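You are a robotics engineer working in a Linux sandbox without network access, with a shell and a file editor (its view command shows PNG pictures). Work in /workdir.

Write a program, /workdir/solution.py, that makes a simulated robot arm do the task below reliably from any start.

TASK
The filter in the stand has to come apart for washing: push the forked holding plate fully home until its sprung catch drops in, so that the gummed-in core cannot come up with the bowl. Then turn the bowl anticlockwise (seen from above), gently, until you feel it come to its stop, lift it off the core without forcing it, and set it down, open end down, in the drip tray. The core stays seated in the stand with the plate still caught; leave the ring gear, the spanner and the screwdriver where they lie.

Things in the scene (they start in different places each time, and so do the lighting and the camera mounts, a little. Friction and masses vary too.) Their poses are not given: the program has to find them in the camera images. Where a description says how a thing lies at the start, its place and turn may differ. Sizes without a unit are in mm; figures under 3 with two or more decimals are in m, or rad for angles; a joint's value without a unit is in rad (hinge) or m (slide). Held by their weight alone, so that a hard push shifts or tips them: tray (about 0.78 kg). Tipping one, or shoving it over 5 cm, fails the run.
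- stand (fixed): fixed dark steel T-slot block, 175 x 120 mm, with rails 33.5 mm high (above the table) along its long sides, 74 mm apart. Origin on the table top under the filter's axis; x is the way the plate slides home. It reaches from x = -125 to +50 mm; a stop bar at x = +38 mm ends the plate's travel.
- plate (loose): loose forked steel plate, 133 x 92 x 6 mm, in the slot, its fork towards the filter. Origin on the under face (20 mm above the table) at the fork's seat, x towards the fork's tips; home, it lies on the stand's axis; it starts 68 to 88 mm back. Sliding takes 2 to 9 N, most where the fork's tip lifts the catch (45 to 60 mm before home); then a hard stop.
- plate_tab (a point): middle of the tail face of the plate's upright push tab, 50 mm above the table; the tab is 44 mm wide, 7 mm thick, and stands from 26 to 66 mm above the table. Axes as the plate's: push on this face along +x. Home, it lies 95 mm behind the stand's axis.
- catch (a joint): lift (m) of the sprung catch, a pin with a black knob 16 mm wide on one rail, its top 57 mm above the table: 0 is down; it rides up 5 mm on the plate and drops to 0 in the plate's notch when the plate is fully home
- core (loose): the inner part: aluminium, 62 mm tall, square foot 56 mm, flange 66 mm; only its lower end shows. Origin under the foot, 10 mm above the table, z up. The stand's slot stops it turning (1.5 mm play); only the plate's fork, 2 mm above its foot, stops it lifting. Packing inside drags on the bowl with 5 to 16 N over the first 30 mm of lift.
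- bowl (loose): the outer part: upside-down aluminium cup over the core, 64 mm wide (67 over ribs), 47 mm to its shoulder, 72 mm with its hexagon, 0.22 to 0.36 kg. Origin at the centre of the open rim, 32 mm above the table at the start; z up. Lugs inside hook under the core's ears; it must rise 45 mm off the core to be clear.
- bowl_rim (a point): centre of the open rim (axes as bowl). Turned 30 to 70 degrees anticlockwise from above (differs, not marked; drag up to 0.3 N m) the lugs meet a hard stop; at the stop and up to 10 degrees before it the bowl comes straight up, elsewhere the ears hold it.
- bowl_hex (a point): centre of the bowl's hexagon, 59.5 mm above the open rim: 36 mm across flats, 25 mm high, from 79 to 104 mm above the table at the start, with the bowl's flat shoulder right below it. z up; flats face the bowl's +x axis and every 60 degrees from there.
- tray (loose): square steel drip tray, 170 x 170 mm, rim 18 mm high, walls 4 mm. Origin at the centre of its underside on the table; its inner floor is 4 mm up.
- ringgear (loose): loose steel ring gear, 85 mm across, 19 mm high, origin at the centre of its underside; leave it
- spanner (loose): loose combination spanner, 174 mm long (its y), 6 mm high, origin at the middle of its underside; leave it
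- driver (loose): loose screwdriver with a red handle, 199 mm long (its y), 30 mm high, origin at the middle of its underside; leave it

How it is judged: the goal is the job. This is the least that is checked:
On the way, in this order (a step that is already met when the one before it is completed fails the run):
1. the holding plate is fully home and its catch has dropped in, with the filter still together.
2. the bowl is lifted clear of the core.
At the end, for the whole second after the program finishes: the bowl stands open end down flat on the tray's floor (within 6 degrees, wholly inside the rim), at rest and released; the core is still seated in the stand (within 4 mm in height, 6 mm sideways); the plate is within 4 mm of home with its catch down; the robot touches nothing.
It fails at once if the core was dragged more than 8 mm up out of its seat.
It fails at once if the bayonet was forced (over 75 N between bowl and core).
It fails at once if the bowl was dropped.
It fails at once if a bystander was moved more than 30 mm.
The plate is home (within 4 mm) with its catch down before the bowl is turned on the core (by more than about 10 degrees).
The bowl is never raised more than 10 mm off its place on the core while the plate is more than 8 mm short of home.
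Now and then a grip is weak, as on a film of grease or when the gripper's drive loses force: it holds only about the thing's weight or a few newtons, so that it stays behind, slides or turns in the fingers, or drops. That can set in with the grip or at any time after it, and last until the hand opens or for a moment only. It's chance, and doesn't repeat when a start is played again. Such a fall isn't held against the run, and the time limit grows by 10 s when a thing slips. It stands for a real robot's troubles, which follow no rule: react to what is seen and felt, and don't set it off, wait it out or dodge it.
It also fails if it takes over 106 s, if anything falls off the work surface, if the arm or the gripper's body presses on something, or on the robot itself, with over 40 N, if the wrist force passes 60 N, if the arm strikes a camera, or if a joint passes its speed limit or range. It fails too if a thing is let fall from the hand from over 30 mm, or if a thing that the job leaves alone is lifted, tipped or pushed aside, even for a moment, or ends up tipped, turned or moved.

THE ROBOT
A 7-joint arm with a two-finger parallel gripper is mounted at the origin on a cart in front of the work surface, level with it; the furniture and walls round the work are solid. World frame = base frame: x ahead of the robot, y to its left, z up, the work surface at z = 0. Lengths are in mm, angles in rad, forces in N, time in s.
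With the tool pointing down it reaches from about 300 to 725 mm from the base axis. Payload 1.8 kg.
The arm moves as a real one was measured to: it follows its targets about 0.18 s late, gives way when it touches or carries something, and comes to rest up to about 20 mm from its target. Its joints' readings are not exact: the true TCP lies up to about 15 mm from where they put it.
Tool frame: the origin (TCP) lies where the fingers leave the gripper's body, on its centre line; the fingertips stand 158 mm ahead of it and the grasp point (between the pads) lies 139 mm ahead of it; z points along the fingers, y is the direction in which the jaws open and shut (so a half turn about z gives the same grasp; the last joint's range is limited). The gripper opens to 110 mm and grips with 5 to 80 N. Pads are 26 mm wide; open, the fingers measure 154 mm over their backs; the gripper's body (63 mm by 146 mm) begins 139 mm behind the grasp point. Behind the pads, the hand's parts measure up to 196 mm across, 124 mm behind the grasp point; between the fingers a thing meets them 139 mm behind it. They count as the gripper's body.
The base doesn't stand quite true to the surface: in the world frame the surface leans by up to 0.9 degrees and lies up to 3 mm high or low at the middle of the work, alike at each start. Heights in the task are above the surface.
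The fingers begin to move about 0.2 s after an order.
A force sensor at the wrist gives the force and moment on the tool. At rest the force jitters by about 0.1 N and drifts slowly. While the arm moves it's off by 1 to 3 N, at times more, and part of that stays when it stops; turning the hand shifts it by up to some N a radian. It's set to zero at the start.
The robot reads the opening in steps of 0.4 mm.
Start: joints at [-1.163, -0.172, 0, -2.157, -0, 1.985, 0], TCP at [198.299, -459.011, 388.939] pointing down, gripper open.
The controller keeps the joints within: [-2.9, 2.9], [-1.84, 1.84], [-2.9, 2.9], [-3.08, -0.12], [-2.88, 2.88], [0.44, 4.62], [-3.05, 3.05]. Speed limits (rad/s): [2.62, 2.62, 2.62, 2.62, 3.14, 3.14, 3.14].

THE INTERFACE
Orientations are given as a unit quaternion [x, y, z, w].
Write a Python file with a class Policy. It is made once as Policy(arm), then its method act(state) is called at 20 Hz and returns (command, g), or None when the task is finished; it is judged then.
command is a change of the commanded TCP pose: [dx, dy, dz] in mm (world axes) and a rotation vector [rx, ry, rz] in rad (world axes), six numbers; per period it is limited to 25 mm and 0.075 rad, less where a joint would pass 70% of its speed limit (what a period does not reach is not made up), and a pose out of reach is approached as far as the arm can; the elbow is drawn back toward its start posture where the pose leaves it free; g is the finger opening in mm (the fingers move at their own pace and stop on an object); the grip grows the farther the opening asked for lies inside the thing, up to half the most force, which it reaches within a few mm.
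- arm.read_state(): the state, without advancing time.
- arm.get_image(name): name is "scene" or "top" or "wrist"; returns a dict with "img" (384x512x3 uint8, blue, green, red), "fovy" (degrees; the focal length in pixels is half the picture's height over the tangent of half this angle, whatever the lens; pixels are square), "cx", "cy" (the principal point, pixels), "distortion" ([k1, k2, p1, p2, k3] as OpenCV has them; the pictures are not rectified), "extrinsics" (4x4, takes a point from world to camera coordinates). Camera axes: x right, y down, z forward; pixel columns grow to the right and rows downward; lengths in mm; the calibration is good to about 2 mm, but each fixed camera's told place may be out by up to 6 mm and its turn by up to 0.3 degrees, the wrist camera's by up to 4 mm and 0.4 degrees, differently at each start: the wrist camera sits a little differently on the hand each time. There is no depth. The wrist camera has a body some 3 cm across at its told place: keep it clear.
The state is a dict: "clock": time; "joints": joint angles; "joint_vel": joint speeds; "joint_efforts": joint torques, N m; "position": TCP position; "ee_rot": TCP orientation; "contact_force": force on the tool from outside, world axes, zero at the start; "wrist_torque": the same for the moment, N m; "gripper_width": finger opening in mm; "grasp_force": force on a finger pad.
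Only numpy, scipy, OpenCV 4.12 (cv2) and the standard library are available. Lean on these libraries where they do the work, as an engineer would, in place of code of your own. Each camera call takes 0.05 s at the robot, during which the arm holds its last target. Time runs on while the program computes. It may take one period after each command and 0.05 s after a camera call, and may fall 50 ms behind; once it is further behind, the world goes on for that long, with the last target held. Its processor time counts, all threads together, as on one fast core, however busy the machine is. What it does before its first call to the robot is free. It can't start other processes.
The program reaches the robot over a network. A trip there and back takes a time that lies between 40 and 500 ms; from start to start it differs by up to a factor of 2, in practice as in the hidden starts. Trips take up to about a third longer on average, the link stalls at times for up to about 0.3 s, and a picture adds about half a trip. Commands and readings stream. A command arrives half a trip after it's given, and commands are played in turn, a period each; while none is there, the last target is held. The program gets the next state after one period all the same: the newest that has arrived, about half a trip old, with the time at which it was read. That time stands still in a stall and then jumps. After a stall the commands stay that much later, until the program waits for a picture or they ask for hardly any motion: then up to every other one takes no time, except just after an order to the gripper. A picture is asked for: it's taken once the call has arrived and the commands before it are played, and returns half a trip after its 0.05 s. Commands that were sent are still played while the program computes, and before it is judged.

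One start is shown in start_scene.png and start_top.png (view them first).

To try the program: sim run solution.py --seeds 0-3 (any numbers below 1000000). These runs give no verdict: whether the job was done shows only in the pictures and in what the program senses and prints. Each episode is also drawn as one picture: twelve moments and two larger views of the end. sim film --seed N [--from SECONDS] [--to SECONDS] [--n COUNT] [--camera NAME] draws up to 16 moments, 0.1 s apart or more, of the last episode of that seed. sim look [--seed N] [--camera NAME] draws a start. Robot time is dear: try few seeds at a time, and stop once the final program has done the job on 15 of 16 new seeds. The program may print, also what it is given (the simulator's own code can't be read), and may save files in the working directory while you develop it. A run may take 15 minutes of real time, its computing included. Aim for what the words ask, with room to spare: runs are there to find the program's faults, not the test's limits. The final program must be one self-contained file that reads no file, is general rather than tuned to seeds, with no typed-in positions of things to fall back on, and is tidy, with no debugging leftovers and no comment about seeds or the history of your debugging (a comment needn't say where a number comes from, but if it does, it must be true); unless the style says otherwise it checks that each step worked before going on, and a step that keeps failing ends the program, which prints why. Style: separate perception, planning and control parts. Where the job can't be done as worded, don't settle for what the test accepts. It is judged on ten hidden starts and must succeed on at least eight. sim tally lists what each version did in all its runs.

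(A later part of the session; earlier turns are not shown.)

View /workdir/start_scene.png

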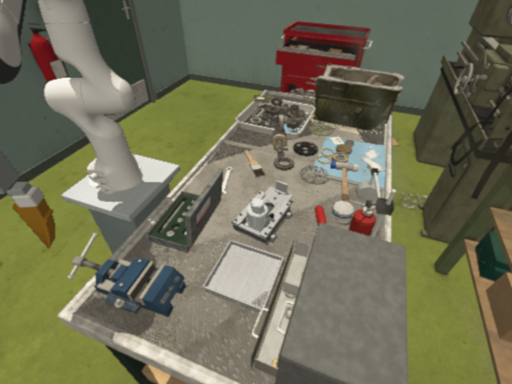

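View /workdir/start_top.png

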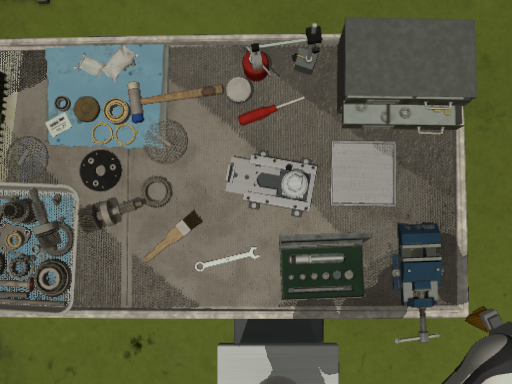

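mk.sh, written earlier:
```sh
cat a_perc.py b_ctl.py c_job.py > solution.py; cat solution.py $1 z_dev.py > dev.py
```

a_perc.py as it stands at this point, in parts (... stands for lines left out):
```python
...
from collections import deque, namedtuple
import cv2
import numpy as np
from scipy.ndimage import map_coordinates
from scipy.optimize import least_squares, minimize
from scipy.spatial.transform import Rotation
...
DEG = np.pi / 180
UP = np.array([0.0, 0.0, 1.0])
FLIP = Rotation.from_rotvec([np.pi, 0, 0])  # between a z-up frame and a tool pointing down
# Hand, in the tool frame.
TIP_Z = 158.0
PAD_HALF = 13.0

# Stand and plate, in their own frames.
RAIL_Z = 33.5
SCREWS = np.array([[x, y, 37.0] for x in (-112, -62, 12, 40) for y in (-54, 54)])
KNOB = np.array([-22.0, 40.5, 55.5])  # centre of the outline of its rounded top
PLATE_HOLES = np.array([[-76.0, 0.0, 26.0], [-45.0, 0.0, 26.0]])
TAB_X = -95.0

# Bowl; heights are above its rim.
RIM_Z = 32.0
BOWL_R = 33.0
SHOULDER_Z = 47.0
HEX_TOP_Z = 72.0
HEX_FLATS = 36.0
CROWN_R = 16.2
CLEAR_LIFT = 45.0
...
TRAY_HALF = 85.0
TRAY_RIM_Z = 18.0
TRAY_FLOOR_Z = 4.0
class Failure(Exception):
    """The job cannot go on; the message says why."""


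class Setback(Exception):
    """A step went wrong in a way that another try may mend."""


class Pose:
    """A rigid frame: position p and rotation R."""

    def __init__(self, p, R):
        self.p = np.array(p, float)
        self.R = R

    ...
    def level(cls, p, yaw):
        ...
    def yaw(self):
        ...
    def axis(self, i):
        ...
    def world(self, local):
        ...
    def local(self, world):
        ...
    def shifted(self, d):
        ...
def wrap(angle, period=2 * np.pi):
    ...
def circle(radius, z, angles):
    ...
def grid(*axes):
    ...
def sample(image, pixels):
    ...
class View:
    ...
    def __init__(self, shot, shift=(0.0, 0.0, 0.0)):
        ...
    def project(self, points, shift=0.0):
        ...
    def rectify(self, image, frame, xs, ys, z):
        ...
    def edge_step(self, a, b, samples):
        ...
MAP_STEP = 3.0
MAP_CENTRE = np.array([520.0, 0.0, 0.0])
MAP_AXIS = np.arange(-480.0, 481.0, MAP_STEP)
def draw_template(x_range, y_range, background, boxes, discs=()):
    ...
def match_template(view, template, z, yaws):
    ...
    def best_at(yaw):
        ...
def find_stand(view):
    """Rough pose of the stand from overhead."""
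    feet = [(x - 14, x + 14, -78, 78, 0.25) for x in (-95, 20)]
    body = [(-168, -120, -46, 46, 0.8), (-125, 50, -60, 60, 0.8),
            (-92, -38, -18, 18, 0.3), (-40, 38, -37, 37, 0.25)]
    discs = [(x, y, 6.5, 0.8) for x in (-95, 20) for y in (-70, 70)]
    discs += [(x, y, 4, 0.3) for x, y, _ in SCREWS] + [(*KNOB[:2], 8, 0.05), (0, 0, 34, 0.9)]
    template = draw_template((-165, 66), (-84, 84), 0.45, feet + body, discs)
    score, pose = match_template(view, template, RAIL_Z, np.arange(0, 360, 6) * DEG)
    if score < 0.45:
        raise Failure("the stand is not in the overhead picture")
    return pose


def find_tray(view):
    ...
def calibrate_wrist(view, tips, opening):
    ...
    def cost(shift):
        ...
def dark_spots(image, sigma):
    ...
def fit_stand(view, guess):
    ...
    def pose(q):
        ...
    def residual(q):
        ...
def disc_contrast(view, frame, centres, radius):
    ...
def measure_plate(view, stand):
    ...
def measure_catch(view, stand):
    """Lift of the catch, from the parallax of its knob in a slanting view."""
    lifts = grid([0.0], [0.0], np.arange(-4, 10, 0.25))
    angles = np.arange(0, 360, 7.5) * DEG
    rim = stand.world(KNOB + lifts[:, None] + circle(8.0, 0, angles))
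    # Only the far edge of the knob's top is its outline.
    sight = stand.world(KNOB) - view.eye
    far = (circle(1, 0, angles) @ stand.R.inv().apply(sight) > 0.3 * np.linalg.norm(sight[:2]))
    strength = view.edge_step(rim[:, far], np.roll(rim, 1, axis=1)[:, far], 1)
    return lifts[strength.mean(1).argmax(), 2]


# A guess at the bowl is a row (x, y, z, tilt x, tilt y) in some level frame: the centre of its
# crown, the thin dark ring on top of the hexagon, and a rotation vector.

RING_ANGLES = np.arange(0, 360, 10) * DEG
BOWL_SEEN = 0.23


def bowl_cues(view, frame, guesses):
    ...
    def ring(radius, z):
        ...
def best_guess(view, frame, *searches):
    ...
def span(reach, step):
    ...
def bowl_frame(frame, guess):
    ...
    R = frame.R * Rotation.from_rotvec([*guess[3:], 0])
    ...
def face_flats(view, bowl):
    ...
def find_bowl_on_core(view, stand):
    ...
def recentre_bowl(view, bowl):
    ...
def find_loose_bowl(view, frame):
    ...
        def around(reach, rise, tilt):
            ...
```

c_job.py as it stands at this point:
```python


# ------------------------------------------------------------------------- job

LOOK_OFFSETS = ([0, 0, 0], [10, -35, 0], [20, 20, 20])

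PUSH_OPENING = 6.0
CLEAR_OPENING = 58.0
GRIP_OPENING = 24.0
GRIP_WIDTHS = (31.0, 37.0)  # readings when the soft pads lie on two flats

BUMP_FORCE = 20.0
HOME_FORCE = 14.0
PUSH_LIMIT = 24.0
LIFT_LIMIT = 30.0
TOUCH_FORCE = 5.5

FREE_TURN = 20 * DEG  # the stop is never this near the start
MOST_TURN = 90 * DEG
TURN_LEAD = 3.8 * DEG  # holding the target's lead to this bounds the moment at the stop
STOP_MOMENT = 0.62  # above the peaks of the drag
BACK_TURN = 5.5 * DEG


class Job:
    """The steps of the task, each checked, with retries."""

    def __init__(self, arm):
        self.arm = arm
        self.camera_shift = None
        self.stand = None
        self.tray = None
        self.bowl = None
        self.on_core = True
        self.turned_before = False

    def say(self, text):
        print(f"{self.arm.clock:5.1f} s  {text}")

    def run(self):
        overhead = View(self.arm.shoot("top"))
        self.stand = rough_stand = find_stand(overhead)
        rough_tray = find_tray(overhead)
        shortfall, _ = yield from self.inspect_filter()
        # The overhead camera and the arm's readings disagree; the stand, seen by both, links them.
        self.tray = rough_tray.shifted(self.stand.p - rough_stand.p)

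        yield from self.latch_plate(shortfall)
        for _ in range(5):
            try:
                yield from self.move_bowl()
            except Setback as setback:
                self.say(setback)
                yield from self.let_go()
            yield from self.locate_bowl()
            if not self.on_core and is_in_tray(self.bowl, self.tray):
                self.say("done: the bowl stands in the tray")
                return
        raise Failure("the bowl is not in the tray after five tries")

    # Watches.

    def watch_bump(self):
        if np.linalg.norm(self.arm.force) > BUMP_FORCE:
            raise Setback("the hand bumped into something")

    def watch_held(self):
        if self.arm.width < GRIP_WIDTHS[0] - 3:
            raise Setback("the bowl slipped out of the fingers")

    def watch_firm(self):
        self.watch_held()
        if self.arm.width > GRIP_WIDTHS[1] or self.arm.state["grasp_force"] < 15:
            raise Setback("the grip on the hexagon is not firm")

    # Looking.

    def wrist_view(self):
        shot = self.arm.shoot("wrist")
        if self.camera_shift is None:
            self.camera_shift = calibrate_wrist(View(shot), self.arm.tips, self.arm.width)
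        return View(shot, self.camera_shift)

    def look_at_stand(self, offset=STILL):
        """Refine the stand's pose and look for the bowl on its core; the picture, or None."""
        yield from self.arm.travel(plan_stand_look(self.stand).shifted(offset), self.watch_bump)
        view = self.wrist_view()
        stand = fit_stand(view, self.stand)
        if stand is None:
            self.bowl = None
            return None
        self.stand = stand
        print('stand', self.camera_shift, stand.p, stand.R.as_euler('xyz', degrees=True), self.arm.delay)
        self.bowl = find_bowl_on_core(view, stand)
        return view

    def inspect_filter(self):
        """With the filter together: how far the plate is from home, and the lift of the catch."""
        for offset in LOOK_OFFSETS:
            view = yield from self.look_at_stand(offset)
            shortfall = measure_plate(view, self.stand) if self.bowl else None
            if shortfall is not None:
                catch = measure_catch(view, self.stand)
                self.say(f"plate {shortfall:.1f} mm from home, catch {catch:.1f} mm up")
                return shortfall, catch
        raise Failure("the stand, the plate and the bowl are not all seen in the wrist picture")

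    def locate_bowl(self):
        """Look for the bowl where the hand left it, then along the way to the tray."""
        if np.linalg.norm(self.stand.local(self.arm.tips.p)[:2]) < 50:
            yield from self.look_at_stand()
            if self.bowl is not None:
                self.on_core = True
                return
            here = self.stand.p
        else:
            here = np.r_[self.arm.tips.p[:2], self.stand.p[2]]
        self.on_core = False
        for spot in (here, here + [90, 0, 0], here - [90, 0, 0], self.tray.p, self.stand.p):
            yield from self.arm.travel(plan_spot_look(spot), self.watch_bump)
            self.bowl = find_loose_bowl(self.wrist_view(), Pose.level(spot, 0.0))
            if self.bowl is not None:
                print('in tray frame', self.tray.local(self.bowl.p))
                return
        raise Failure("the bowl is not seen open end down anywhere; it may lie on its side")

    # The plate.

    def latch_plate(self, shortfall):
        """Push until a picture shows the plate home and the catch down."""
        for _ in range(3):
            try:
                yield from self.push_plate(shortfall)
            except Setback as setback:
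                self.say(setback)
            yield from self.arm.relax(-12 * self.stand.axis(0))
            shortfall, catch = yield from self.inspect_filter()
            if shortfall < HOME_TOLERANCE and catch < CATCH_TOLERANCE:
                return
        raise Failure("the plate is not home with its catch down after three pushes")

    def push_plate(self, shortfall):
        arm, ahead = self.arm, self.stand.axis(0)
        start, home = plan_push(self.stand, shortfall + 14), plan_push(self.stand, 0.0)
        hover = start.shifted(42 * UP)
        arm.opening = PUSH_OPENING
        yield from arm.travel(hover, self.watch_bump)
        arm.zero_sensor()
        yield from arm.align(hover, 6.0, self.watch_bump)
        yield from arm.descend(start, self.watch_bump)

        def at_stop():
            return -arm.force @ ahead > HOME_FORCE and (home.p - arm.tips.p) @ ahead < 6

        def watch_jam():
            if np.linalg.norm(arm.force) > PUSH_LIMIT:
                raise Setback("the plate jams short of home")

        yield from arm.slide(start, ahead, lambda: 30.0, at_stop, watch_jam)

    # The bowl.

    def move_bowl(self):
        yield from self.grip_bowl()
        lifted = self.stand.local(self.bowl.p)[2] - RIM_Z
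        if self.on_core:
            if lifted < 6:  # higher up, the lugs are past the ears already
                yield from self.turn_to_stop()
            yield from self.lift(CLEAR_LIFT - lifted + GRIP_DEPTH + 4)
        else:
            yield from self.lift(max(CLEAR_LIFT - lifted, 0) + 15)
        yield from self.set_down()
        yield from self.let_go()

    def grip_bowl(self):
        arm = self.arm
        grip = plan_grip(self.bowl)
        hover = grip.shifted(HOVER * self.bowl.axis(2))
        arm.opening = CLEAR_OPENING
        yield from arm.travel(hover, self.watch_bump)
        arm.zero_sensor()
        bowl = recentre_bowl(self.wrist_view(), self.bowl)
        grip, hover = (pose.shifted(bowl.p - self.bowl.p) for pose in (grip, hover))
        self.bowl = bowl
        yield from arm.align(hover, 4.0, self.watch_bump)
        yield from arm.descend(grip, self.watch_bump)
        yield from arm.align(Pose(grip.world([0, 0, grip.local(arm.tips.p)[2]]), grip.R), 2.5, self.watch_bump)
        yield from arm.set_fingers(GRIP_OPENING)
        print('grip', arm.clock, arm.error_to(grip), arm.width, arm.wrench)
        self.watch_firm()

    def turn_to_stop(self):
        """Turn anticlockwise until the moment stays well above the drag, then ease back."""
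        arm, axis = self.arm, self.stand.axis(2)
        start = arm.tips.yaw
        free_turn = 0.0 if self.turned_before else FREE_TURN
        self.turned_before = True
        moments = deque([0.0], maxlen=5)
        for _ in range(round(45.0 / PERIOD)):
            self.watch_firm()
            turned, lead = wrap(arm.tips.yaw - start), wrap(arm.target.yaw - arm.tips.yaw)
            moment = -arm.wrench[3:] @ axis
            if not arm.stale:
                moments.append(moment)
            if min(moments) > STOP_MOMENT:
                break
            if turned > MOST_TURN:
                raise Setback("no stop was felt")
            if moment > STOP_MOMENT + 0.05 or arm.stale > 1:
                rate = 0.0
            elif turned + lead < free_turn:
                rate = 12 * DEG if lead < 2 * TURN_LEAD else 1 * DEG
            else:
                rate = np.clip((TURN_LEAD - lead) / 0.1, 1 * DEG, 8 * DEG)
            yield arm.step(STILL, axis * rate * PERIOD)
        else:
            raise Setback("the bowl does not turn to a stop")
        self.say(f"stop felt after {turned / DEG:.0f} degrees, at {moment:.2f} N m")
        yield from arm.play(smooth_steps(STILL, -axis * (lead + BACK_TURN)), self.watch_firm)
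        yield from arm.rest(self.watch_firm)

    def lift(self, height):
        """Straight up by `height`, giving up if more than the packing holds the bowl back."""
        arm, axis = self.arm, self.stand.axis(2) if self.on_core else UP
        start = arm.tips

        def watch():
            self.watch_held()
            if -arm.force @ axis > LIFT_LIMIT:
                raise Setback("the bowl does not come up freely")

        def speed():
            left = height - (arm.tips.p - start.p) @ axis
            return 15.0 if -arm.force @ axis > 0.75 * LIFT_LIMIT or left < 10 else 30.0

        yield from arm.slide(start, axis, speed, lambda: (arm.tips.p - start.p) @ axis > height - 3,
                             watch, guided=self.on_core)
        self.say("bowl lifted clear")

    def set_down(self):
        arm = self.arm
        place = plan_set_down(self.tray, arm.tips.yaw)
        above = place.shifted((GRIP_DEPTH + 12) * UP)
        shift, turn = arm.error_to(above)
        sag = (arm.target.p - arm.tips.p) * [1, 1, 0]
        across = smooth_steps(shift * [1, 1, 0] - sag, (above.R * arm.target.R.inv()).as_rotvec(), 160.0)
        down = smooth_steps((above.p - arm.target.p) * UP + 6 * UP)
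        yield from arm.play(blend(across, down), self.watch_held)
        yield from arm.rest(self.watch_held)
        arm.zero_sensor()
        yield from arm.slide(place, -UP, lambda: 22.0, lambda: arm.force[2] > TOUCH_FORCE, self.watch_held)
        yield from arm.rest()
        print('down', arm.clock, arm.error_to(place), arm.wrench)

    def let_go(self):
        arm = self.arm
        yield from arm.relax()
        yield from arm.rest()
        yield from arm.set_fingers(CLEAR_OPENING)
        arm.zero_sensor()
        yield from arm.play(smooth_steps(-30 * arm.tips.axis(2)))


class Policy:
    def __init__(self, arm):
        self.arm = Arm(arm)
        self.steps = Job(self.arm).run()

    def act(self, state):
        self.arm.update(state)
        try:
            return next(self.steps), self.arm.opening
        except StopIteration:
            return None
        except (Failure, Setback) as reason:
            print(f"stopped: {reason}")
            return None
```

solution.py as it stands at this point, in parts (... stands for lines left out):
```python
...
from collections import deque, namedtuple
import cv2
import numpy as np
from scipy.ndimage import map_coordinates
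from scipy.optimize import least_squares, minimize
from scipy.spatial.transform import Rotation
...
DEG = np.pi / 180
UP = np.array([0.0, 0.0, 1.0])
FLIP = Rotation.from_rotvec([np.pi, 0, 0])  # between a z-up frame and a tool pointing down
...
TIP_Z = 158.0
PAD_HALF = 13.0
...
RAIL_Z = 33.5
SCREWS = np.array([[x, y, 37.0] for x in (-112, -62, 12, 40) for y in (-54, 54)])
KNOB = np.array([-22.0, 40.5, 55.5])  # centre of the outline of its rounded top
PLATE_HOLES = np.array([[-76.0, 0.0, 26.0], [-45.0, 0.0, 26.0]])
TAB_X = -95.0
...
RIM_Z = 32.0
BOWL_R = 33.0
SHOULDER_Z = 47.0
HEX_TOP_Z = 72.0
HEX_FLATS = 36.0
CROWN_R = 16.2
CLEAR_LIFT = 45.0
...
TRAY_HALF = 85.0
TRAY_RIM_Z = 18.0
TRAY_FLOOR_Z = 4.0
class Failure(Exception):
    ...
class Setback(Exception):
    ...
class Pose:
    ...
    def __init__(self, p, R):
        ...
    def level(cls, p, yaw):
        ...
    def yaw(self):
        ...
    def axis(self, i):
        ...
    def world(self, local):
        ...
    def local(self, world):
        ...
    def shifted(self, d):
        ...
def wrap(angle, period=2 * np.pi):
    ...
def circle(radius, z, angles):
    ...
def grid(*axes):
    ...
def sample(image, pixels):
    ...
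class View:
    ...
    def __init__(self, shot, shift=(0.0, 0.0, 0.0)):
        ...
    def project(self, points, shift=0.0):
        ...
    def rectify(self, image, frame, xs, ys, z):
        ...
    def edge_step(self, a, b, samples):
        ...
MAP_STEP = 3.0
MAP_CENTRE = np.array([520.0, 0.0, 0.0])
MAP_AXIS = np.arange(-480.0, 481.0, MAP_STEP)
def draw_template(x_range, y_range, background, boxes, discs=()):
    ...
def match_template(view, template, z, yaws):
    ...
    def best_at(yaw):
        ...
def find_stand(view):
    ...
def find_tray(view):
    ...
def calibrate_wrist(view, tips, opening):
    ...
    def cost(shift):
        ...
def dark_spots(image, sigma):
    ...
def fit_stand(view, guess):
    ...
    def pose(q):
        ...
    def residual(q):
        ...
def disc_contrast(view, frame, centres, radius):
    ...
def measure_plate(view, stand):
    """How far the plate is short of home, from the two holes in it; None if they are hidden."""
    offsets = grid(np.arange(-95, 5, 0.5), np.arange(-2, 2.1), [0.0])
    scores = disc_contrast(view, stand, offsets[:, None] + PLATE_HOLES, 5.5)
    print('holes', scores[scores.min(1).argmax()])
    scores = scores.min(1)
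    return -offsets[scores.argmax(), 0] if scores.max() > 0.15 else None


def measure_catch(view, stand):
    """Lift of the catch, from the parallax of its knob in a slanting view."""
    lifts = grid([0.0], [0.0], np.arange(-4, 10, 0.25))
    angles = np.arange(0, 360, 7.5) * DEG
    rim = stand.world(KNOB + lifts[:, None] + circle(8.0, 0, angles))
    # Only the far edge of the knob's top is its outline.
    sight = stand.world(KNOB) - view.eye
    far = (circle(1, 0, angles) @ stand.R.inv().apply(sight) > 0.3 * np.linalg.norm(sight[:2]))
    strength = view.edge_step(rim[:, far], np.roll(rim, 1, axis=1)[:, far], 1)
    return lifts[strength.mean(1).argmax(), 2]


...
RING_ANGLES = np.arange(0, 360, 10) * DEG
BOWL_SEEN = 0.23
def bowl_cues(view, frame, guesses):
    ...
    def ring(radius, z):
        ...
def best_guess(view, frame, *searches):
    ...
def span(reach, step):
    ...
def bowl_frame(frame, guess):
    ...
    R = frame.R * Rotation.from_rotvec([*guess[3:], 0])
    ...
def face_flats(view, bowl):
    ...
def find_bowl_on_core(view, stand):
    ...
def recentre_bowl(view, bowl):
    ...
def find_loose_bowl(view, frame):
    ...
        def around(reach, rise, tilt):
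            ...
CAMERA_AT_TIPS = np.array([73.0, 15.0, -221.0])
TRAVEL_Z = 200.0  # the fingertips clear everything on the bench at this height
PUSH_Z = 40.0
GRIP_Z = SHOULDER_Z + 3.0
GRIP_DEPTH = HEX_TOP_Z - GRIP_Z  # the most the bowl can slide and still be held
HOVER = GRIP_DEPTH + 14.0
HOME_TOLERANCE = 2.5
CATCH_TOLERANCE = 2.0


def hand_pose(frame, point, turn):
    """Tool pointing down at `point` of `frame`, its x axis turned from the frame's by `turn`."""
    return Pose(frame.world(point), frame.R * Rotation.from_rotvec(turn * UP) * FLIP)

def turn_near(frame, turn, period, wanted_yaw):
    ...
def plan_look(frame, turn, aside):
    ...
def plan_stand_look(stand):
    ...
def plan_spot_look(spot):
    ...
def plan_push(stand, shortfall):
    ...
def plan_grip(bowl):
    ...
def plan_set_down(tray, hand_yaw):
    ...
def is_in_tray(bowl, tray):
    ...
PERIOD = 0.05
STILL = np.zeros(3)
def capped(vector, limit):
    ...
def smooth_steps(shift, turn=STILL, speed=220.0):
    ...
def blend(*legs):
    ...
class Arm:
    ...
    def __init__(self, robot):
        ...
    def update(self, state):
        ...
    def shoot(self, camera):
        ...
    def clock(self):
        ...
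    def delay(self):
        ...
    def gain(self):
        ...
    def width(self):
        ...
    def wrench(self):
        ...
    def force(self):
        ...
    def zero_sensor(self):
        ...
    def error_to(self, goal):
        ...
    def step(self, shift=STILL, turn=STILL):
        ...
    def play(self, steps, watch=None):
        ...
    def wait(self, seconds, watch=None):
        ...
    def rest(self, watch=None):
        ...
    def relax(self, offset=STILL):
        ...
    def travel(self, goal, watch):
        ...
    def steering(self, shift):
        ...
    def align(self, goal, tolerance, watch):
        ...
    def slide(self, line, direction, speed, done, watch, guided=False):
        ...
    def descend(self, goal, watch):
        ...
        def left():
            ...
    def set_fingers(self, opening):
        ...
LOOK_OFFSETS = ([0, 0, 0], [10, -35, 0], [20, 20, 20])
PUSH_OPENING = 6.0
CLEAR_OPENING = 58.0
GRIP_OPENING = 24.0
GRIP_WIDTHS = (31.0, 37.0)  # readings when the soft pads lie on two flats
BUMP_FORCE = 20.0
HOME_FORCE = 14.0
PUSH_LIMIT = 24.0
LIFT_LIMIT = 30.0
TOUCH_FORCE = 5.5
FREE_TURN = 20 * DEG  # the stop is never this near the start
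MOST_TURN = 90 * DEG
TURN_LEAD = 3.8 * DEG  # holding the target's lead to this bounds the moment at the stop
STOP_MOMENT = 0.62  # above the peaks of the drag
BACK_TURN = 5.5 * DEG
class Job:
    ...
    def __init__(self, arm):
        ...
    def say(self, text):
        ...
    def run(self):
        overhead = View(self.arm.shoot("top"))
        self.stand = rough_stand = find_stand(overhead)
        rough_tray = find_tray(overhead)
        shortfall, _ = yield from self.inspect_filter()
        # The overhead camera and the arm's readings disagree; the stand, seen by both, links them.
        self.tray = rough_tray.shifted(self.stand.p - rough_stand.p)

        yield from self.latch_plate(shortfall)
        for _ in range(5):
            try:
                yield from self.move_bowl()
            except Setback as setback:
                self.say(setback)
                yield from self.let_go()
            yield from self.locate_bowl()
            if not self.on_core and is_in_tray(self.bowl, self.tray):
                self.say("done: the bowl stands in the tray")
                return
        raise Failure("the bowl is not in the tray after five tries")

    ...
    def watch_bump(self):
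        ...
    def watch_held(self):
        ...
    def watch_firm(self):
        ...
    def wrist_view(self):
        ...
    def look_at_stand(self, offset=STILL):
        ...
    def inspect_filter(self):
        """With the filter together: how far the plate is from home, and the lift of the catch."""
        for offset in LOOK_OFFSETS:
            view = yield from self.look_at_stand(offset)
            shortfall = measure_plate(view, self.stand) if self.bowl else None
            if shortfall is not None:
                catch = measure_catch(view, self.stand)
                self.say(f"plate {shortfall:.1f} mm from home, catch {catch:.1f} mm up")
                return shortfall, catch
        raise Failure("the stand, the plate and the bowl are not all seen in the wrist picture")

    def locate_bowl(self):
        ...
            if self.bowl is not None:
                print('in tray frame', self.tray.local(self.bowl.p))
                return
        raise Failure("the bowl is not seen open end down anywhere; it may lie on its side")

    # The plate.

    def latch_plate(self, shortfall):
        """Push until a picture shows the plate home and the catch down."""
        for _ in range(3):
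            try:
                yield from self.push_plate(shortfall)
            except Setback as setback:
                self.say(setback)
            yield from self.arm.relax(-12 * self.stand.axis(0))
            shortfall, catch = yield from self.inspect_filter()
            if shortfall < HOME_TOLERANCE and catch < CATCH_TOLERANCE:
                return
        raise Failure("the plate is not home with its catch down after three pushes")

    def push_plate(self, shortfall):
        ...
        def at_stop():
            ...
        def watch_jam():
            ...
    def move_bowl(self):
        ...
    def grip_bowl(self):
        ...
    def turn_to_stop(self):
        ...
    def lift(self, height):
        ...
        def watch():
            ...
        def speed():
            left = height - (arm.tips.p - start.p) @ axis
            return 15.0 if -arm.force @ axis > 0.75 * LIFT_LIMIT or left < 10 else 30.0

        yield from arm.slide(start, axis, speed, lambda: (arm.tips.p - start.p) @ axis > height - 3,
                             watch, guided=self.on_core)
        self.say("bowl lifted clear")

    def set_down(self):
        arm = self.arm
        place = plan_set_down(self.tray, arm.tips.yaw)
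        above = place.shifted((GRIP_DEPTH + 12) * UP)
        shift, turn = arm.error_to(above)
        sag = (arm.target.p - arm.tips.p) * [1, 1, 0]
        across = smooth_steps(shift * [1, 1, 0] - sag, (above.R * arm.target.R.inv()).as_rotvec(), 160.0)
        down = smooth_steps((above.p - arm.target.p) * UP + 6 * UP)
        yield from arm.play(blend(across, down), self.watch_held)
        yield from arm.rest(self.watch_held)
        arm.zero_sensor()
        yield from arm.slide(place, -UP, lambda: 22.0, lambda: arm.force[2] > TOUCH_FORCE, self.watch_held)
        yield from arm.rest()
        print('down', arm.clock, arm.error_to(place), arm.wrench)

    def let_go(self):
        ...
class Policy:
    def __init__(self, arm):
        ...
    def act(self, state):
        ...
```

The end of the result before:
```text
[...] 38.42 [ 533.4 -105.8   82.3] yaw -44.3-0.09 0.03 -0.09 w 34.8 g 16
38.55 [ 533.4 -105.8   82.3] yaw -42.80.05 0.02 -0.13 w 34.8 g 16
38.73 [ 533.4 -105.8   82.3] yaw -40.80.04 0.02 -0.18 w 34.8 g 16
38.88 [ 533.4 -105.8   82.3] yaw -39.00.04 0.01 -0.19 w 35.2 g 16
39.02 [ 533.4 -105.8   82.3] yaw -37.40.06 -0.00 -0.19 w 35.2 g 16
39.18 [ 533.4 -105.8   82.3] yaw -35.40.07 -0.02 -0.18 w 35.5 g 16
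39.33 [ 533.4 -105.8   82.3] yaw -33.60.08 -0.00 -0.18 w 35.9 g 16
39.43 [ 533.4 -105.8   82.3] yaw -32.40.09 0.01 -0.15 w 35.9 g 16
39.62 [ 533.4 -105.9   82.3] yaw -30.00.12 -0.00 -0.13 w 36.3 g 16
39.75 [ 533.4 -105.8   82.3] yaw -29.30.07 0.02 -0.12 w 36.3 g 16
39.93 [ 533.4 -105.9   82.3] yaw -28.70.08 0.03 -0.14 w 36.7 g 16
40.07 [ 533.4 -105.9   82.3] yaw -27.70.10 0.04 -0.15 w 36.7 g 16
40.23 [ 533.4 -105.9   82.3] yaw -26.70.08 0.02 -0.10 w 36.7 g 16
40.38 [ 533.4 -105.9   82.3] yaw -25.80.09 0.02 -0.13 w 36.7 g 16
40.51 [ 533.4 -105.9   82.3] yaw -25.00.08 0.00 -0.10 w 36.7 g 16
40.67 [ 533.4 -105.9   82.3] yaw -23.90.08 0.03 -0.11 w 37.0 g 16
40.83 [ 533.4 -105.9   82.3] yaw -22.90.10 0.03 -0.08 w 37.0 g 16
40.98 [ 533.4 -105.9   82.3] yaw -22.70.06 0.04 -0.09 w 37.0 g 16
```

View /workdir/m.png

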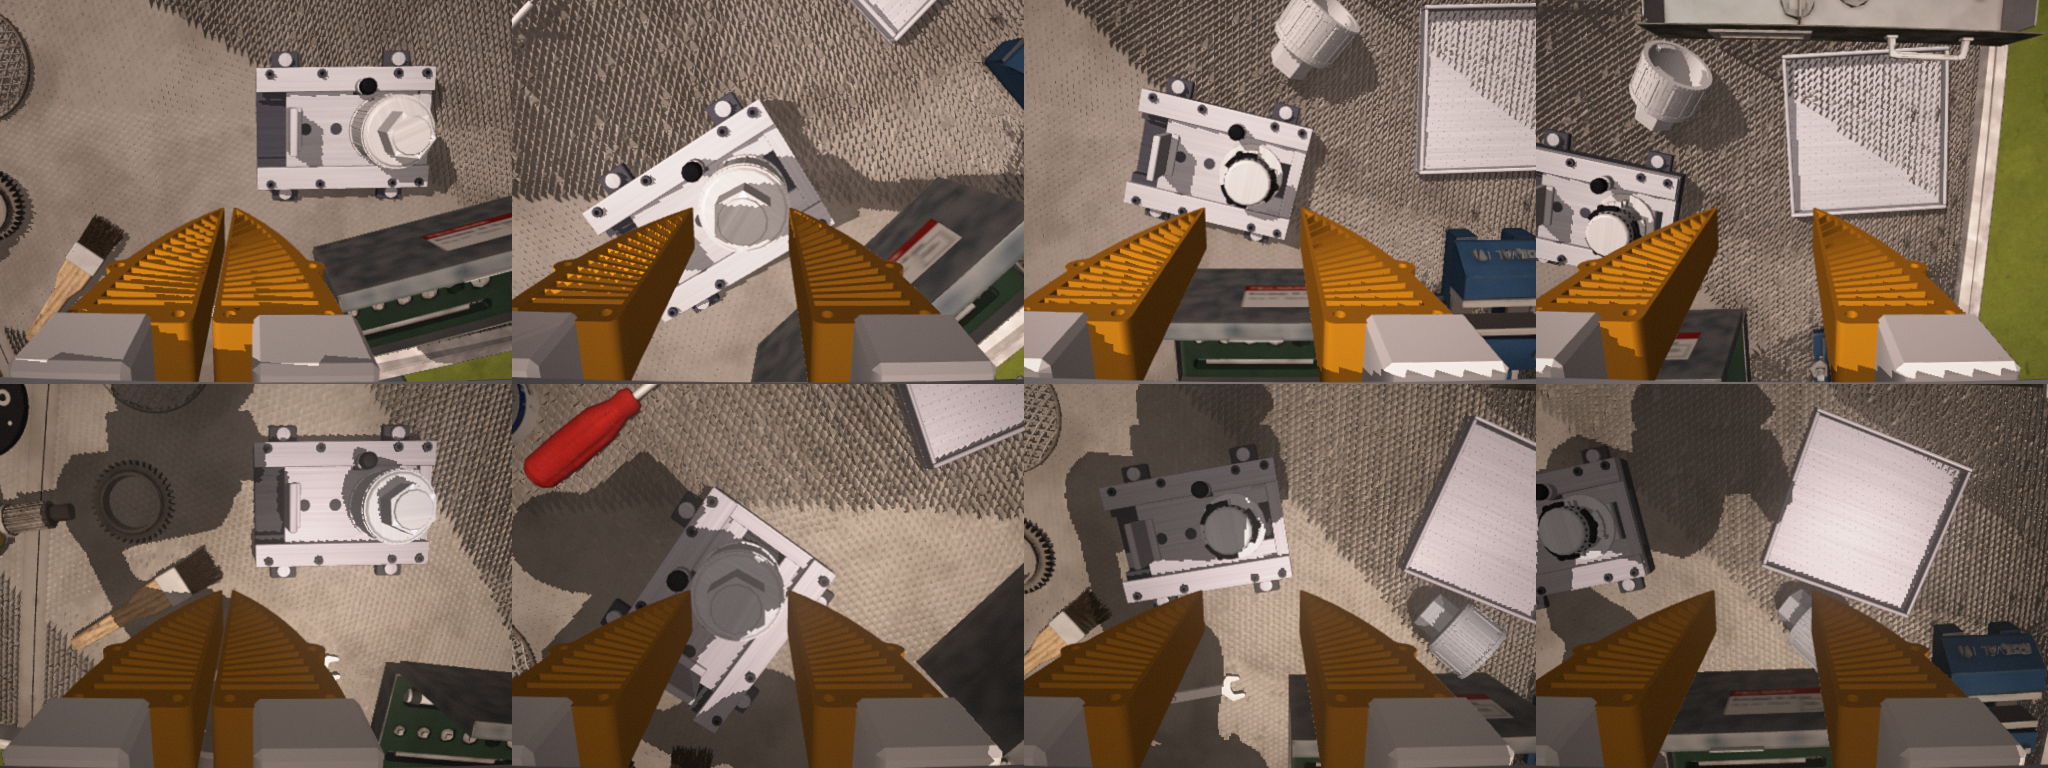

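```bash
cd /workdir; sh mk.sh; cat > t7.py <<'E'
import pickle,sys,glob,io,contextlib
from solution import *
def tips(st): R=Rotation.from_quat(st['ee_rot']);return Pose(st['position']+R.apply([0,0,158]),R)
o=[]
for f in sorted(glob.glob('d/r*.pk')):
    l,ims=pickle.load(open(f,'rb'))
    g=find_stand(View(ims[0][1]));n,c,st=ims[1];sh=calibrate_wrist(View(c),tips(st),st['gripper_width']);r=[]
    for n,c,st in ims[1:4]:
        if abs(tips(st).p[2]-200)>25: continue
        v=View(c,sh);s=fit_stand(v,g);m=measure_catch(v,s);r.append(float(m))
        cc=v.project(s.world(KNOB));K=6;M=np.array([[K,0,110-K*cc[0]],[0,K,110-K*cc[1]]]);im=cv2.warpAffine(c['img'],M,(220,220),flags=cv2.INTER_CUBIC)
        for p in v.project(s.world(KNOB+circle(8,0,RING_ANGLES))): cv2.circle(im,tuple(np.rint(M@[*p,1]).astype(int).tolist()),1,(0,255,0),-1)
        cv2.putText(im,'%.1f'%m,(5,20),0,.7,(0,0,255),2);o.append(im)
    print(f,r)
o+=[o[0]*0]*(-len(o)%7)
cv2.imwrite('m.png',np.vstack([np.hstack(o[i:i+7]) for i in range(0,len(o),7)]))
E
python3 t7.py
```

View /workdir/m.png

```text
d/r1553.pk [-0.25, -1.5]
d/r2503.pk [1.75, 2.25, 1.5]
d/r61747.pk [-0.5, 3.75, -1.0]
d/r68134.pk [-0.75, -1.75]
d/r81115.pk [-1.0, -2.5]
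d/r89879.pk [-0.75, -1.25]
d/r91162.pk [-0.75, -2.0]
d/r92670.pk [-1.25, -1.5]
d/r93883.pk [-0.25, -0.75]
```

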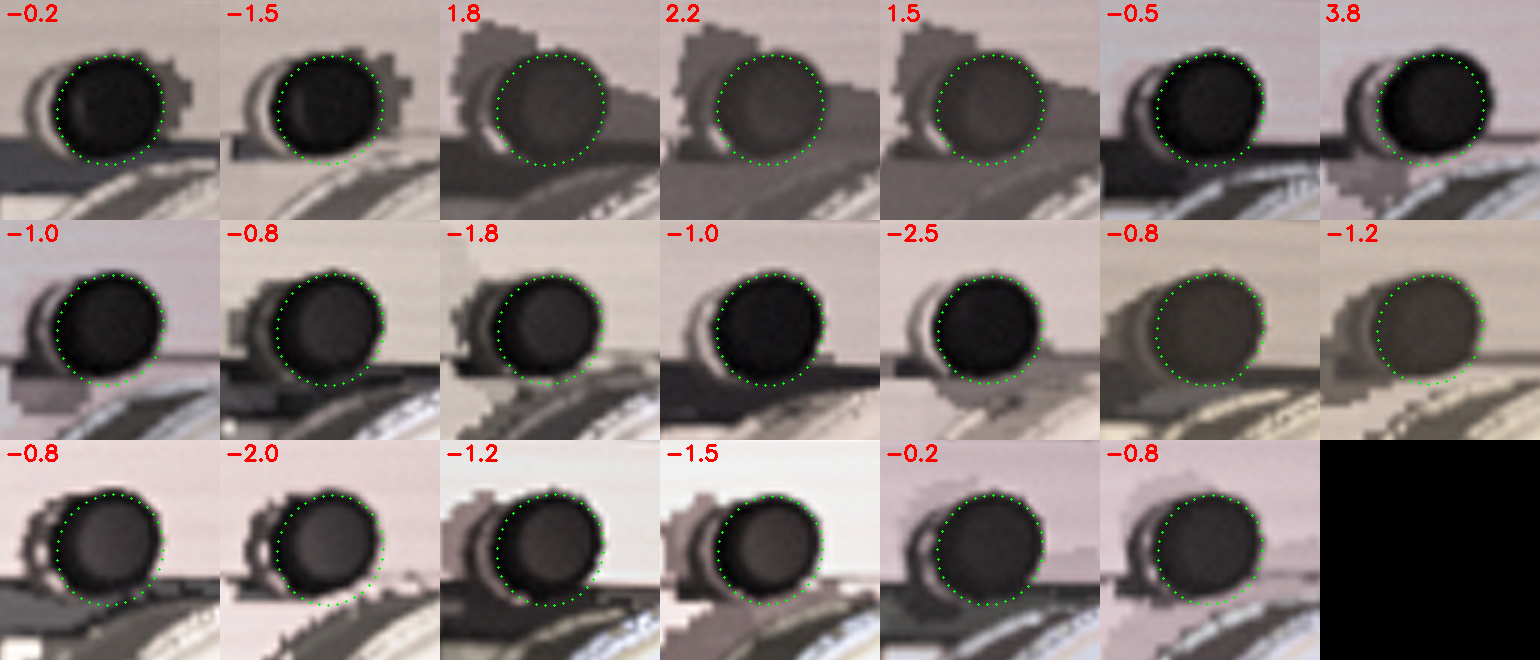

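```bash
cd /workdir; python3 - <<'E'
def rep(a,b):
    global s
    assert a in s,a
    s=s.replace(a,b)
s=open('a_perc.py').read()
a=s.index("    lifts = grid([0.0], [0.0], np.arange(-4");b=s.index("# A guess at the bowl")
s=s[:a]+'''    lifts = np.arange(-4, 10, 0.25)
    sight = KNOB - stand.local(view.eye)
    far_side = np.arctan2(sight[1], sight[0]) + np.arange(-45, 46, 5) * DEG
    centres = KNOB + lifts[:, None, None] * UP
    inner, outer = (sample(view.white, view.project(stand.world(centres + circle(r, 0, far_side))))
                    for r in (KNOB_R - 0.7, KNOB_R + 0.7))
    steps = outer - inner
    return lifts[(steps / np.maximum(steps.max(0), 5)).sum(1).argmax()]


'''+s[b:]
rep("KNOB = np.array([-22.0, 40.5, 55.5])  # centre of the outline of its rounded top","KNOB = np.array([-22.0, 40.5, 57.0])\nKNOB_R = 8.0")
rep("(*KNOB[:2], 8, 0.05)","(*KNOB[:2], KNOB_R, 0.05)")
rep('''class Pose:''','''class WeakGrip(Setback):
    """The fingers press too lightly."""


class Pose:''')
open('a_perc.py','w').write(s)

s=open('c_job.py').read()
rep('''        if self.arm.width > GRIP_WIDTHS[1] or self.arm.state["grasp_force"] < 15:
            raise Setback("the grip on the hexagon is not firm")
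''','''        if self.arm.state["grasp_force"] < FIRM_GRIP:
            raise WeakGrip("the grip is weak")
        if self.arm.width > GRIP_WIDTHS[1]:
            raise Setback("the pads are not flat on the hexagon")
''')
rep("GRIP_WIDTHS = (31.0, 37.0)  # readings when the soft pads lie on two flats","GRIP_WIDTHS = (28.0, 37.0)  # the soft pads on two flats read between these\nFIRM_GRIP = 27.0")
rep("GRIP_WIDTHS[0] - 3","GRIP_WIDTHS[0]")
a=s.index("    def move_bowl");b=s.index("        if self.on_core:\n            if lifted")
rep(s[a:s.index("    def grip_bowl")],'''    def move_bowl(self):
        yield from self.reach_bowl()
        raised = self.stand.local(self.bowl.p)[2] - RIM_Z
        for _ in range(3):
            try:
                yield from self.arm.set_fingers(GRIP_OPENING)
                print('grip', self.arm.clock, self.arm.width, self.arm.wrench)
                self.watch_firm()
                if self.on_core and raised < 6:  # higher up, the lugs are between the ears already
                    yield from self.turn_to_stop()
                break
            except WeakGrip as weak:
                self.say(weak)
                yield from self.release()
        else:
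            raise Setback("the grip stays weak")
        # Off the core, allow for the bowl having slid as far as it can in the fingers.
        yield from self.lift(max(CLEAR_LIFT - raised, 0) + (GRIP_DEPTH + 3 if self.on_core else 15))
        yield from self.set_down()
        yield from self.withdraw()

''')
rep("def grip_bowl(self):\n","def reach_bowl(self):\n        \"\"\"Bring the open fingers round the hexagon.\"\"\"\n")
rep('''        yield from arm.set_fingers(GRIP_OPENING)
        print('grip', arm.clock, arm.error_to(grip), arm.width, arm.wrench)
        self.watch_firm()
''','')
rep('''        free_turn = 0.0 if self.turned_before else FREE_TURN
        self.turned_before = True
''','''        free_turn = self.free_turn
''')
rep('''            moment = -arm.wrench[3:] @ axis
''','''            self.free_turn = free_turn - turned - 5 * DEG
            moment = -arm.wrench[3:] @ axis
''')
rep("self.turned_before = False","self.free_turn = FREE_TURN")
rep('''        def watch():
            self.watch_held()
''','''        def risen():
            return (arm.tips.p - start.p) @ axis

        def watch():
            # Letting go of a weak grip is safe only while the core or the bench is close below.
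            if risen() < 12:
                self.watch_firm()
            self.watch_held()
''')
rep('''            left = height - (arm.tips.p - start.p) @ axis
            return 15.0 if -arm.force @ axis > 0.75 * LIFT_LIMIT or left < 10 else 30.0

        yield from arm.slide(start, axis, speed, lambda: (arm.tips.p - start.p) @ axis > height - 3,
                             watch, guided=self.on_core)
''','''            return 15.0 if -arm.force @ axis > 0.75 * LIFT_LIMIT else 30.0

        yield from arm.slide(start, axis, speed, lambda: risen() > height, watch, guided=self.on_core)
''')
rep('''    def let_go(self):
        arm = self.arm
        yield from arm.relax()
        yield from arm.rest()
        yield from arm.set_fingers(CLEAR_OPENING)
        arm.zero_sensor()
        yield from arm.play(smooth_steps(-30 * arm.tips.axis(2)))
''','''    def release(self):
        yield from self.arm.relax()
        yield from self.arm.rest()
        yield from self.arm.set_fingers(CLEAR_OPENING)
        self.arm.zero_sensor()

    def withdraw(self):
        yield from self.release()
        yield from self.arm.play(smooth_steps(-30 * self.arm.tips.axis(2)))
''')
rep("self.let_go()","self.withdraw()")
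open('c_job.py','w').write(s)
E
sh mk.sh; python3 t7.py
```

```text
d/r1553.pk [-1.25, -2.5]
d/r2503.pk [0.25, 0.75, 0.0]
d/r61747.pk [-1.5, 3.0, -1.75]
d/r68134.pk [-1.75, -2.25]
d/r81115.pk [-1.25, -2.5]
d/r89879.pk [-1.5, -2.0]
d/r91162.pk [-2.5, -3.25]
d/r92670.pk [-2.0, -1.75]
d/r93883.pk [-0.75, -1.5]
```

```bash
cd /workdir; python3 - <<'E'
import re
def rep(a,b):
    global s
    assert a in s,a
    s=s.replace(a,b)
strip=lambda s: re.sub(r"^ +print\('.*\n","",s,flags=re.M)
s=strip(open('a_perc.py').read())
rep("np.arange(-4, 10, 0.25)","np.arange(-6, 10, 0.25)")
rep('''    scores = disc_contrast(view, stand, offsets[:, None] + PLATE_HOLES, 5.5)
    scores = scores.min(1)
''','''    scores = disc_contrast(view, stand, offsets[:, None] + PLATE_HOLES, 5.5).min(1)
''')
rep('"""Lift of the catch, from the parallax of its knob in a slanting view."""','"""Lift of the catch, give or take an offset, from its knob\'s far edge in a slanting view."""')
open('a_perc.py','w').write(s)
s=open('b_ctl.py').read()
rep("CATCH_TOLERANCE = 2.0","CATCH_TOLERANCE = 2.3")
open('b_ctl.py','w').write(s)
s=strip(open('c_job.py').read())
rep("shortfall, _ = yield from self.inspect_filter()","shortfall, catch_down = yield from self.inspect_filter()")
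rep("self.latch_plate(shortfall)","self.latch_plate(shortfall, catch_down)")
rep('''    def latch_plate(self, shortfall):
        """Push until a picture shows the plate home and the catch down."""''','''    def latch_plate(self, shortfall, catch_down):
        """Push until the plate is seen home and the catch as low as before the plate reached it."""''')
rep('''            if shortfall < HOME_TOLERANCE and catch < CATCH_TOLERANCE:''','''            self.say(f"plate {shortfall:.1f} mm from home, catch {catch - catch_down:.1f} mm up")
            if shortfall < HOME_TOLERANCE and catch - catch_down < CATCH_TOLERANCE:''')
rep('''                catch = measure_catch(view, self.stand)
                self.say(f"plate {shortfall:.1f} mm from home, catch {catch:.1f} mm up")
                return shortfall, catch
''','''                return shortfall, measure_catch(view, self.stand)
''')
rep('''                self.say("done: the bowl stands in the tray")''','''                off_centre = np.linalg.norm(self.tray.local(self.bowl.p)[:2])
                self.say(f"done: the bowl stands in the tray, {off_centre:.0f} mm from its middle")''')
rep('''        yield from arm.slide(place, -UP, lambda: 22.0, lambda: arm.force[2] > TOUCH_FORCE, self.watch_held)
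        yield from arm.rest()
''','''        yield from arm.slide(place, -UP, lambda: 22.0, lambda: arm.force[2] > TOUCH_FORCE, self.watch_held)
        yield from arm.rest()
''')
rep('''    def set_down(self):
''','''    def set_down(self):
        """Across to the tray, then down until its floor is felt."""
''')
open('c_job.py','w').write(s)
E
sh mk.sh; sed -n '/^# -* job/,$p' solution.py; grep -n "print" solution.py; sim run solution.py --seeds 100-103
```

```text
# ------------------------------------------------------------------------- job

LOOK_OFFSETS = ([0, 0, 0], [10, -35, 0], [20, 20, 20])

PUSH_OPENING = 6.0
CLEAR_OPENING = 58.0
GRIP_OPENING = 24.0
GRIP_WIDTHS = (28.0, 37.0)  # the soft pads on two flats read between these
FIRM_GRIP = 27.0

BUMP_FORCE = 20.0
HOME_FORCE = 14.0
PUSH_LIMIT = 24.0
LIFT_LIMIT = 30.0
TOUCH_FORCE = 5.5

FREE_TURN = 20 * DEG  # the stop is never this near the start
MOST_TURN = 90 * DEG
TURN_LEAD = 3.8 * DEG  # holding the target's lead to this bounds the moment at the stop
STOP_MOMENT = 0.62  # above the peaks of the drag
BACK_TURN = 5.5 * DEG


class Job:
    """The steps of the task, each checked, with retries."""

    def __init__(self, arm):
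        self.arm = arm
        self.camera_shift = None
        self.stand = None
        self.tray = None
        self.bowl = None
        self.on_core = True
        self.free_turn = FREE_TURN

    def say(self, text):
        print(f"{self.arm.clock:5.1f} s  {text}")

    def run(self):
        overhead = View(self.arm.shoot("top"))
        self.stand = rough_stand = find_stand(overhead)
        rough_tray = find_tray(overhead)
        shortfall, catch_down = yield from self.inspect_filter()
        # The overhead camera and the arm's readings disagree; the stand, seen by both, links them.
        self.tray = rough_tray.shifted(self.stand.p - rough_stand.p)

        yield from self.latch_plate(shortfall, catch_down)
        for _ in range(5):
            try:
                yield from self.move_bowl()
            except Setback as setback:
                self.say(setback)
                yield from self.withdraw()
            yield from self.locate_bowl()
            if not self.on_core and is_in_tray(self.bowl, self.tray):
                off_centre = np.linalg.norm(self.tray.local(self.bowl.p)[:2])
                self.say(f"done: the bowl stands in the tray, {off_centre:.0f} mm from its middle")
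                return
        raise Failure("the bowl is not in the tray after five tries")

    # Watches.

    def watch_bump(self):
        if np.linalg.norm(self.arm.force) > BUMP_FORCE:
            raise Setback("the hand bumped into something")

    def watch_held(self):
        if self.arm.width < GRIP_WIDTHS[0]:
            raise Setback("the bowl slipped out of the fingers")

    def watch_firm(self):
        self.watch_held()
        if self.arm.state["grasp_force"] < FIRM_GRIP:
            raise WeakGrip("the grip is weak")
        if self.arm.width > GRIP_WIDTHS[1]:
            raise Setback("the pads are not flat on the hexagon")

    # Looking.

    def wrist_view(self):
        shot = self.arm.shoot("wrist")
        if self.camera_shift is None:
            self.camera_shift = calibrate_wrist(View(shot), self.arm.tips, self.arm.width)
        return View(shot, self.camera_shift)

    def look_at_stand(self, offset=STILL):
        """Refine the stand's pose and look for the bowl on its core; the picture, or None."""
        yield from self.arm.travel(plan_stand_look(self.stand).shifted(offset), self.watch_bump)
        view = self.wrist_view()
        stand = fit_stand(view, self.stand)
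        if stand is None:
            self.bowl = None
            return None
        self.stand = stand
        self.bowl = find_bowl_on_core(view, stand)
        return view

    def inspect_filter(self):
        """With the filter together: how far the plate is from home, and the lift of the catch."""
        for offset in LOOK_OFFSETS:
            view = yield from self.look_at_stand(offset)
            shortfall = measure_plate(view, self.stand) if self.bowl else None
            if shortfall is not None:
                return shortfall, measure_catch(view, self.stand)
        raise Failure("the stand, the plate and the bowl are not all seen in the wrist picture")

    def locate_bowl(self):
        """Look for the bowl where the hand left it, then along the way to the tray."""
        if np.linalg.norm(self.stand.local(self.arm.tips.p)[:2]) < 50:
            yield from self.look_at_stand()
            if self.bowl is not None:
                self.on_core = True
                return
            here = self.stand.p
        else:
            here = np.r_[self.arm.tips.p[:2], self.stand.p[2]]
        self.on_core = False
        for spot in (here, here + [90, 0, 0], here - [90, 0, 0], self.tray.p, self.stand.p):
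            yield from self.arm.travel(plan_spot_look(spot), self.watch_bump)
            self.bowl = find_loose_bowl(self.wrist_view(), Pose.level(spot, 0.0))
            if self.bowl is not None:
                return
        raise Failure("the bowl is not seen open end down anywhere; it may lie on its side")

    # The plate.

    def latch_plate(self, shortfall, catch_down):
        """Push until the plate is seen home and the catch as low as before the plate reached it."""
        for _ in range(3):
            try:
                yield from self.push_plate(shortfall)
            except Setback as setback:
                self.say(setback)
            yield from self.arm.relax(-12 * self.stand.axis(0))
            shortfall, catch = yield from self.inspect_filter()
            self.say(f"plate {shortfall:.1f} mm from home, catch {catch - catch_down:.1f} mm up")
            if shortfall < HOME_TOLERANCE and catch - catch_down < CATCH_TOLERANCE:
                return
        raise Failure("the plate is not home with its catch down after three pushes")

    def push_plate(self, shortfall):
        arm, ahead = self.arm, self.stand.axis(0)
        start, home = plan_push(self.stand, shortfall + 14), plan_push(self.stand, 0.0)
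        hover = start.shifted(42 * UP)
        arm.opening = PUSH_OPENING
        yield from arm.travel(hover, self.watch_bump)
        arm.zero_sensor()
        yield from arm.align(hover, 6.0, self.watch_bump)
        yield from arm.descend(start, self.watch_bump)

        def at_stop():
            return -arm.force @ ahead > HOME_FORCE and (home.p - arm.tips.p) @ ahead < 6

        def watch_jam():
            if np.linalg.norm(arm.force) > PUSH_LIMIT:
                raise Setback("the plate jams short of home")

        yield from arm.slide(start, ahead, lambda: 30.0, at_stop, watch_jam)

    # The bowl.

    def move_bowl(self):
        yield from self.reach_bowl()
        raised = self.stand.local(self.bowl.p)[2] - RIM_Z
        for _ in range(3):
            try:
                yield from self.arm.set_fingers(GRIP_OPENING)
                self.watch_firm()
                if self.on_core and raised < 6:  # higher up, the lugs are between the ears already
                    yield from self.turn_to_stop()
                break
            except WeakGrip as weak:
                self.say(weak)
                yield from self.release()
        else:
            raise Setback("the grip stays weak")
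        # Off the core, allow for the bowl having slid as far as it can in the fingers.
        yield from self.lift(max(CLEAR_LIFT - raised, 0) + (GRIP_DEPTH + 3 if self.on_core else 15))
        yield from self.set_down()
        yield from self.withdraw()

    def reach_bowl(self):
        """Bring the open fingers round the hexagon."""
        arm = self.arm
        grip = plan_grip(self.bowl)
        hover = grip.shifted(HOVER * self.bowl.axis(2))
        arm.opening = CLEAR_OPENING
        yield from arm.travel(hover, self.watch_bump)
        arm.zero_sensor()
        bowl = recentre_bowl(self.wrist_view(), self.bowl)
        grip, hover = (pose.shifted(bowl.p - self.bowl.p) for pose in (grip, hover))
        self.bowl = bowl
        yield from arm.align(hover, 4.0, self.watch_bump)
        yield from arm.descend(grip, self.watch_bump)
        yield from arm.align(Pose(grip.world([0, 0, grip.local(arm.tips.p)[2]]), grip.R), 2.5, self.watch_bump)

    def turn_to_stop(self):
        """Turn anticlockwise until the moment stays well above the drag, then ease back."""
        arm, axis = self.arm, self.stand.axis(2)
        start = arm.tips.yaw
        free_turn = self.free_turn
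        moments = deque([0.0], maxlen=5)
        for _ in range(round(45.0 / PERIOD)):
            self.watch_firm()
            turned, lead = wrap(arm.tips.yaw - start), wrap(arm.target.yaw - arm.tips.yaw)
            self.free_turn = free_turn - turned - 5 * DEG
            moment = -arm.wrench[3:] @ axis
            if not arm.stale:
                moments.append(moment)
            if min(moments) > STOP_MOMENT:
                break
            if turned > MOST_TURN:
                raise Setback("no stop was felt")
            if moment > STOP_MOMENT + 0.05 or arm.stale > 1:
                rate = 0.0
            elif turned + lead < free_turn:
                rate = 12 * DEG if lead < 2 * TURN_LEAD else 1 * DEG
            else:
                rate = np.clip((TURN_LEAD - lead) / 0.1, 1 * DEG, 8 * DEG)
            yield arm.step(STILL, axis * rate * PERIOD)
        else:
            raise Setback("the bowl does not turn to a stop")
        self.say(f"stop felt after {turned / DEG:.0f} degrees, at {moment:.2f} N m")
        yield from arm.play(smooth_steps(STILL, -axis * (lead + BACK_TURN)), self.watch_firm)
        yield from arm.rest(self.watch_firm)

    def lift(self, height):
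        """Straight up by `height`, giving up if more than the packing holds the bowl back."""
        arm, axis = self.arm, self.stand.axis(2) if self.on_core else UP
        start = arm.tips

        def risen():
            return (arm.tips.p - start.p) @ axis

        def watch():
            # Letting go of a weak grip is safe only while the core or the bench is close below.
            if risen() < 12:
                self.watch_firm()
            self.watch_held()
            if -arm.force @ axis > LIFT_LIMIT:
                raise Setback("the bowl does not come up freely")

        def speed():
            return 15.0 if -arm.force @ axis > 0.75 * LIFT_LIMIT else 30.0

        yield from arm.slide(start, axis, speed, lambda: risen() > height, watch, guided=self.on_core)
        self.say("bowl lifted clear")

    def set_down(self):
        """Across to the tray, then down until its floor is felt."""
        arm = self.arm
        place = plan_set_down(self.tray, arm.tips.yaw)
        above = place.shifted((GRIP_DEPTH + 12) * UP)
        shift, turn = arm.error_to(above)
        sag = (arm.target.p - arm.tips.p) * [1, 1, 0]
        across = smooth_steps(shift * [1, 1, 0] - sag, (above.R * arm.target.R.inv()).as_rotvec(), 160.0)
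        down = smooth_steps((above.p - arm.target.p) * UP + 6 * UP)
        yield from arm.play(blend(across, down), self.watch_held)
        yield from arm.rest(self.watch_held)
        arm.zero_sensor()
        yield from arm.slide(place, -UP, lambda: 22.0, lambda: arm.force[2] > TOUCH_FORCE, self.watch_held)
        yield from arm.rest()

    def release(self):
        yield from self.arm.relax()
        yield from self.arm.rest()
        yield from self.arm.set_fingers(CLEAR_OPENING)
        self.arm.zero_sensor()

    def withdraw(self):
        yield from self.release()
        yield from self.arm.play(smooth_steps(-30 * self.arm.tips.axis(2)))


class Policy:
    def __init__(self, arm):
        self.arm = Arm(arm)
        self.steps = Job(self.arm).run()

    def act(self, state):
        self.arm.update(state)
        try:
            return next(self.steps), self.arm.opening
        except StopIteration:
            return None
        except (Failure, Setback) as reason:
            print(f"stopped: {reason}")
            return None
715:        print(f"{self.arm.clock:5.1f} s  {text}")
965:            print(f"stopped: {reason}")
seed 100: ran (53.02 s, 0.93 s of it while the program computed)
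  peaks (forces smoothed over 0.04 s; joint_speed as a share of its limit): {'wrist_N': 16.64, 'joint_speed': 0.45}
  printed:
     20.6 s  plate -0.5 mm from home, catch 1.0 mm up
     35.6 s  stop felt after 54 degrees, at 0.77 N m
     40.0 s  bowl lifted clear
     51.2 s  done: the bowl stands in the tray, 5 mm from its middle
seed 101: ran (50.77 s, 0.92 s of it while the program computed)
  peaks (forces smoothed over 0.04 s; joint_speed as a share of its limit): {'wrist_N': 19.31, 'joint_speed': 0.45}
  printed:
     20.5 s  plate -0.5 mm from home, catch -0.8 mm up
     34.7 s  stop felt after 42 degrees, at 0.79 N m
     39.0 s  bowl lifted clear
     49.0 s  done: the bowl stands in the tray, 4 mm from its middle
seed 102: ran (52.65 s, 0.94 s of it while the program computed)
  peaks (forces smoothed over 0.04 s; joint_speed as a share of its limit): {'wrist_N': 19.64, 'joint_speed': 0.44}
  printed:
     21.0 s  plate -0.5 mm from home, catch -0.2 mm up
     35.0 s  stop felt after 41 degrees, at 0.65 N m
     39.2 s  bowl lifted clear
     50.8 s  done: the bowl stands in the tray, 9 mm from its middle
seed 103: ran (56.63 s, 0.91 s of it while the program computed)
  peaks (forces smoothed over 0.04 s; joint_speed as a share of its limit): {'wrist_N': 17.26, 'joint_speed': 0.46}
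  printed:
     21.6 s  plate -0.5 mm from home, catch -1.0 mm up
     40.0 s  stop felt after 61 degrees, at 0.73 N m
     44.3 s  bowl lifted clear
     54.8 s  done: the bowl stands in the tray, 4 mm from its middle
seed 100 drawn, picture: /workdir/pics/film_18_100.png
seed 101 drawn, picture: /workdir/pics/film_18_101.png
seed 102 drawn, picture: /workdir/pics/film_18_102.png
seed 103 drawn, picture: /workdir/pics/film_18_103.png
4 run
```

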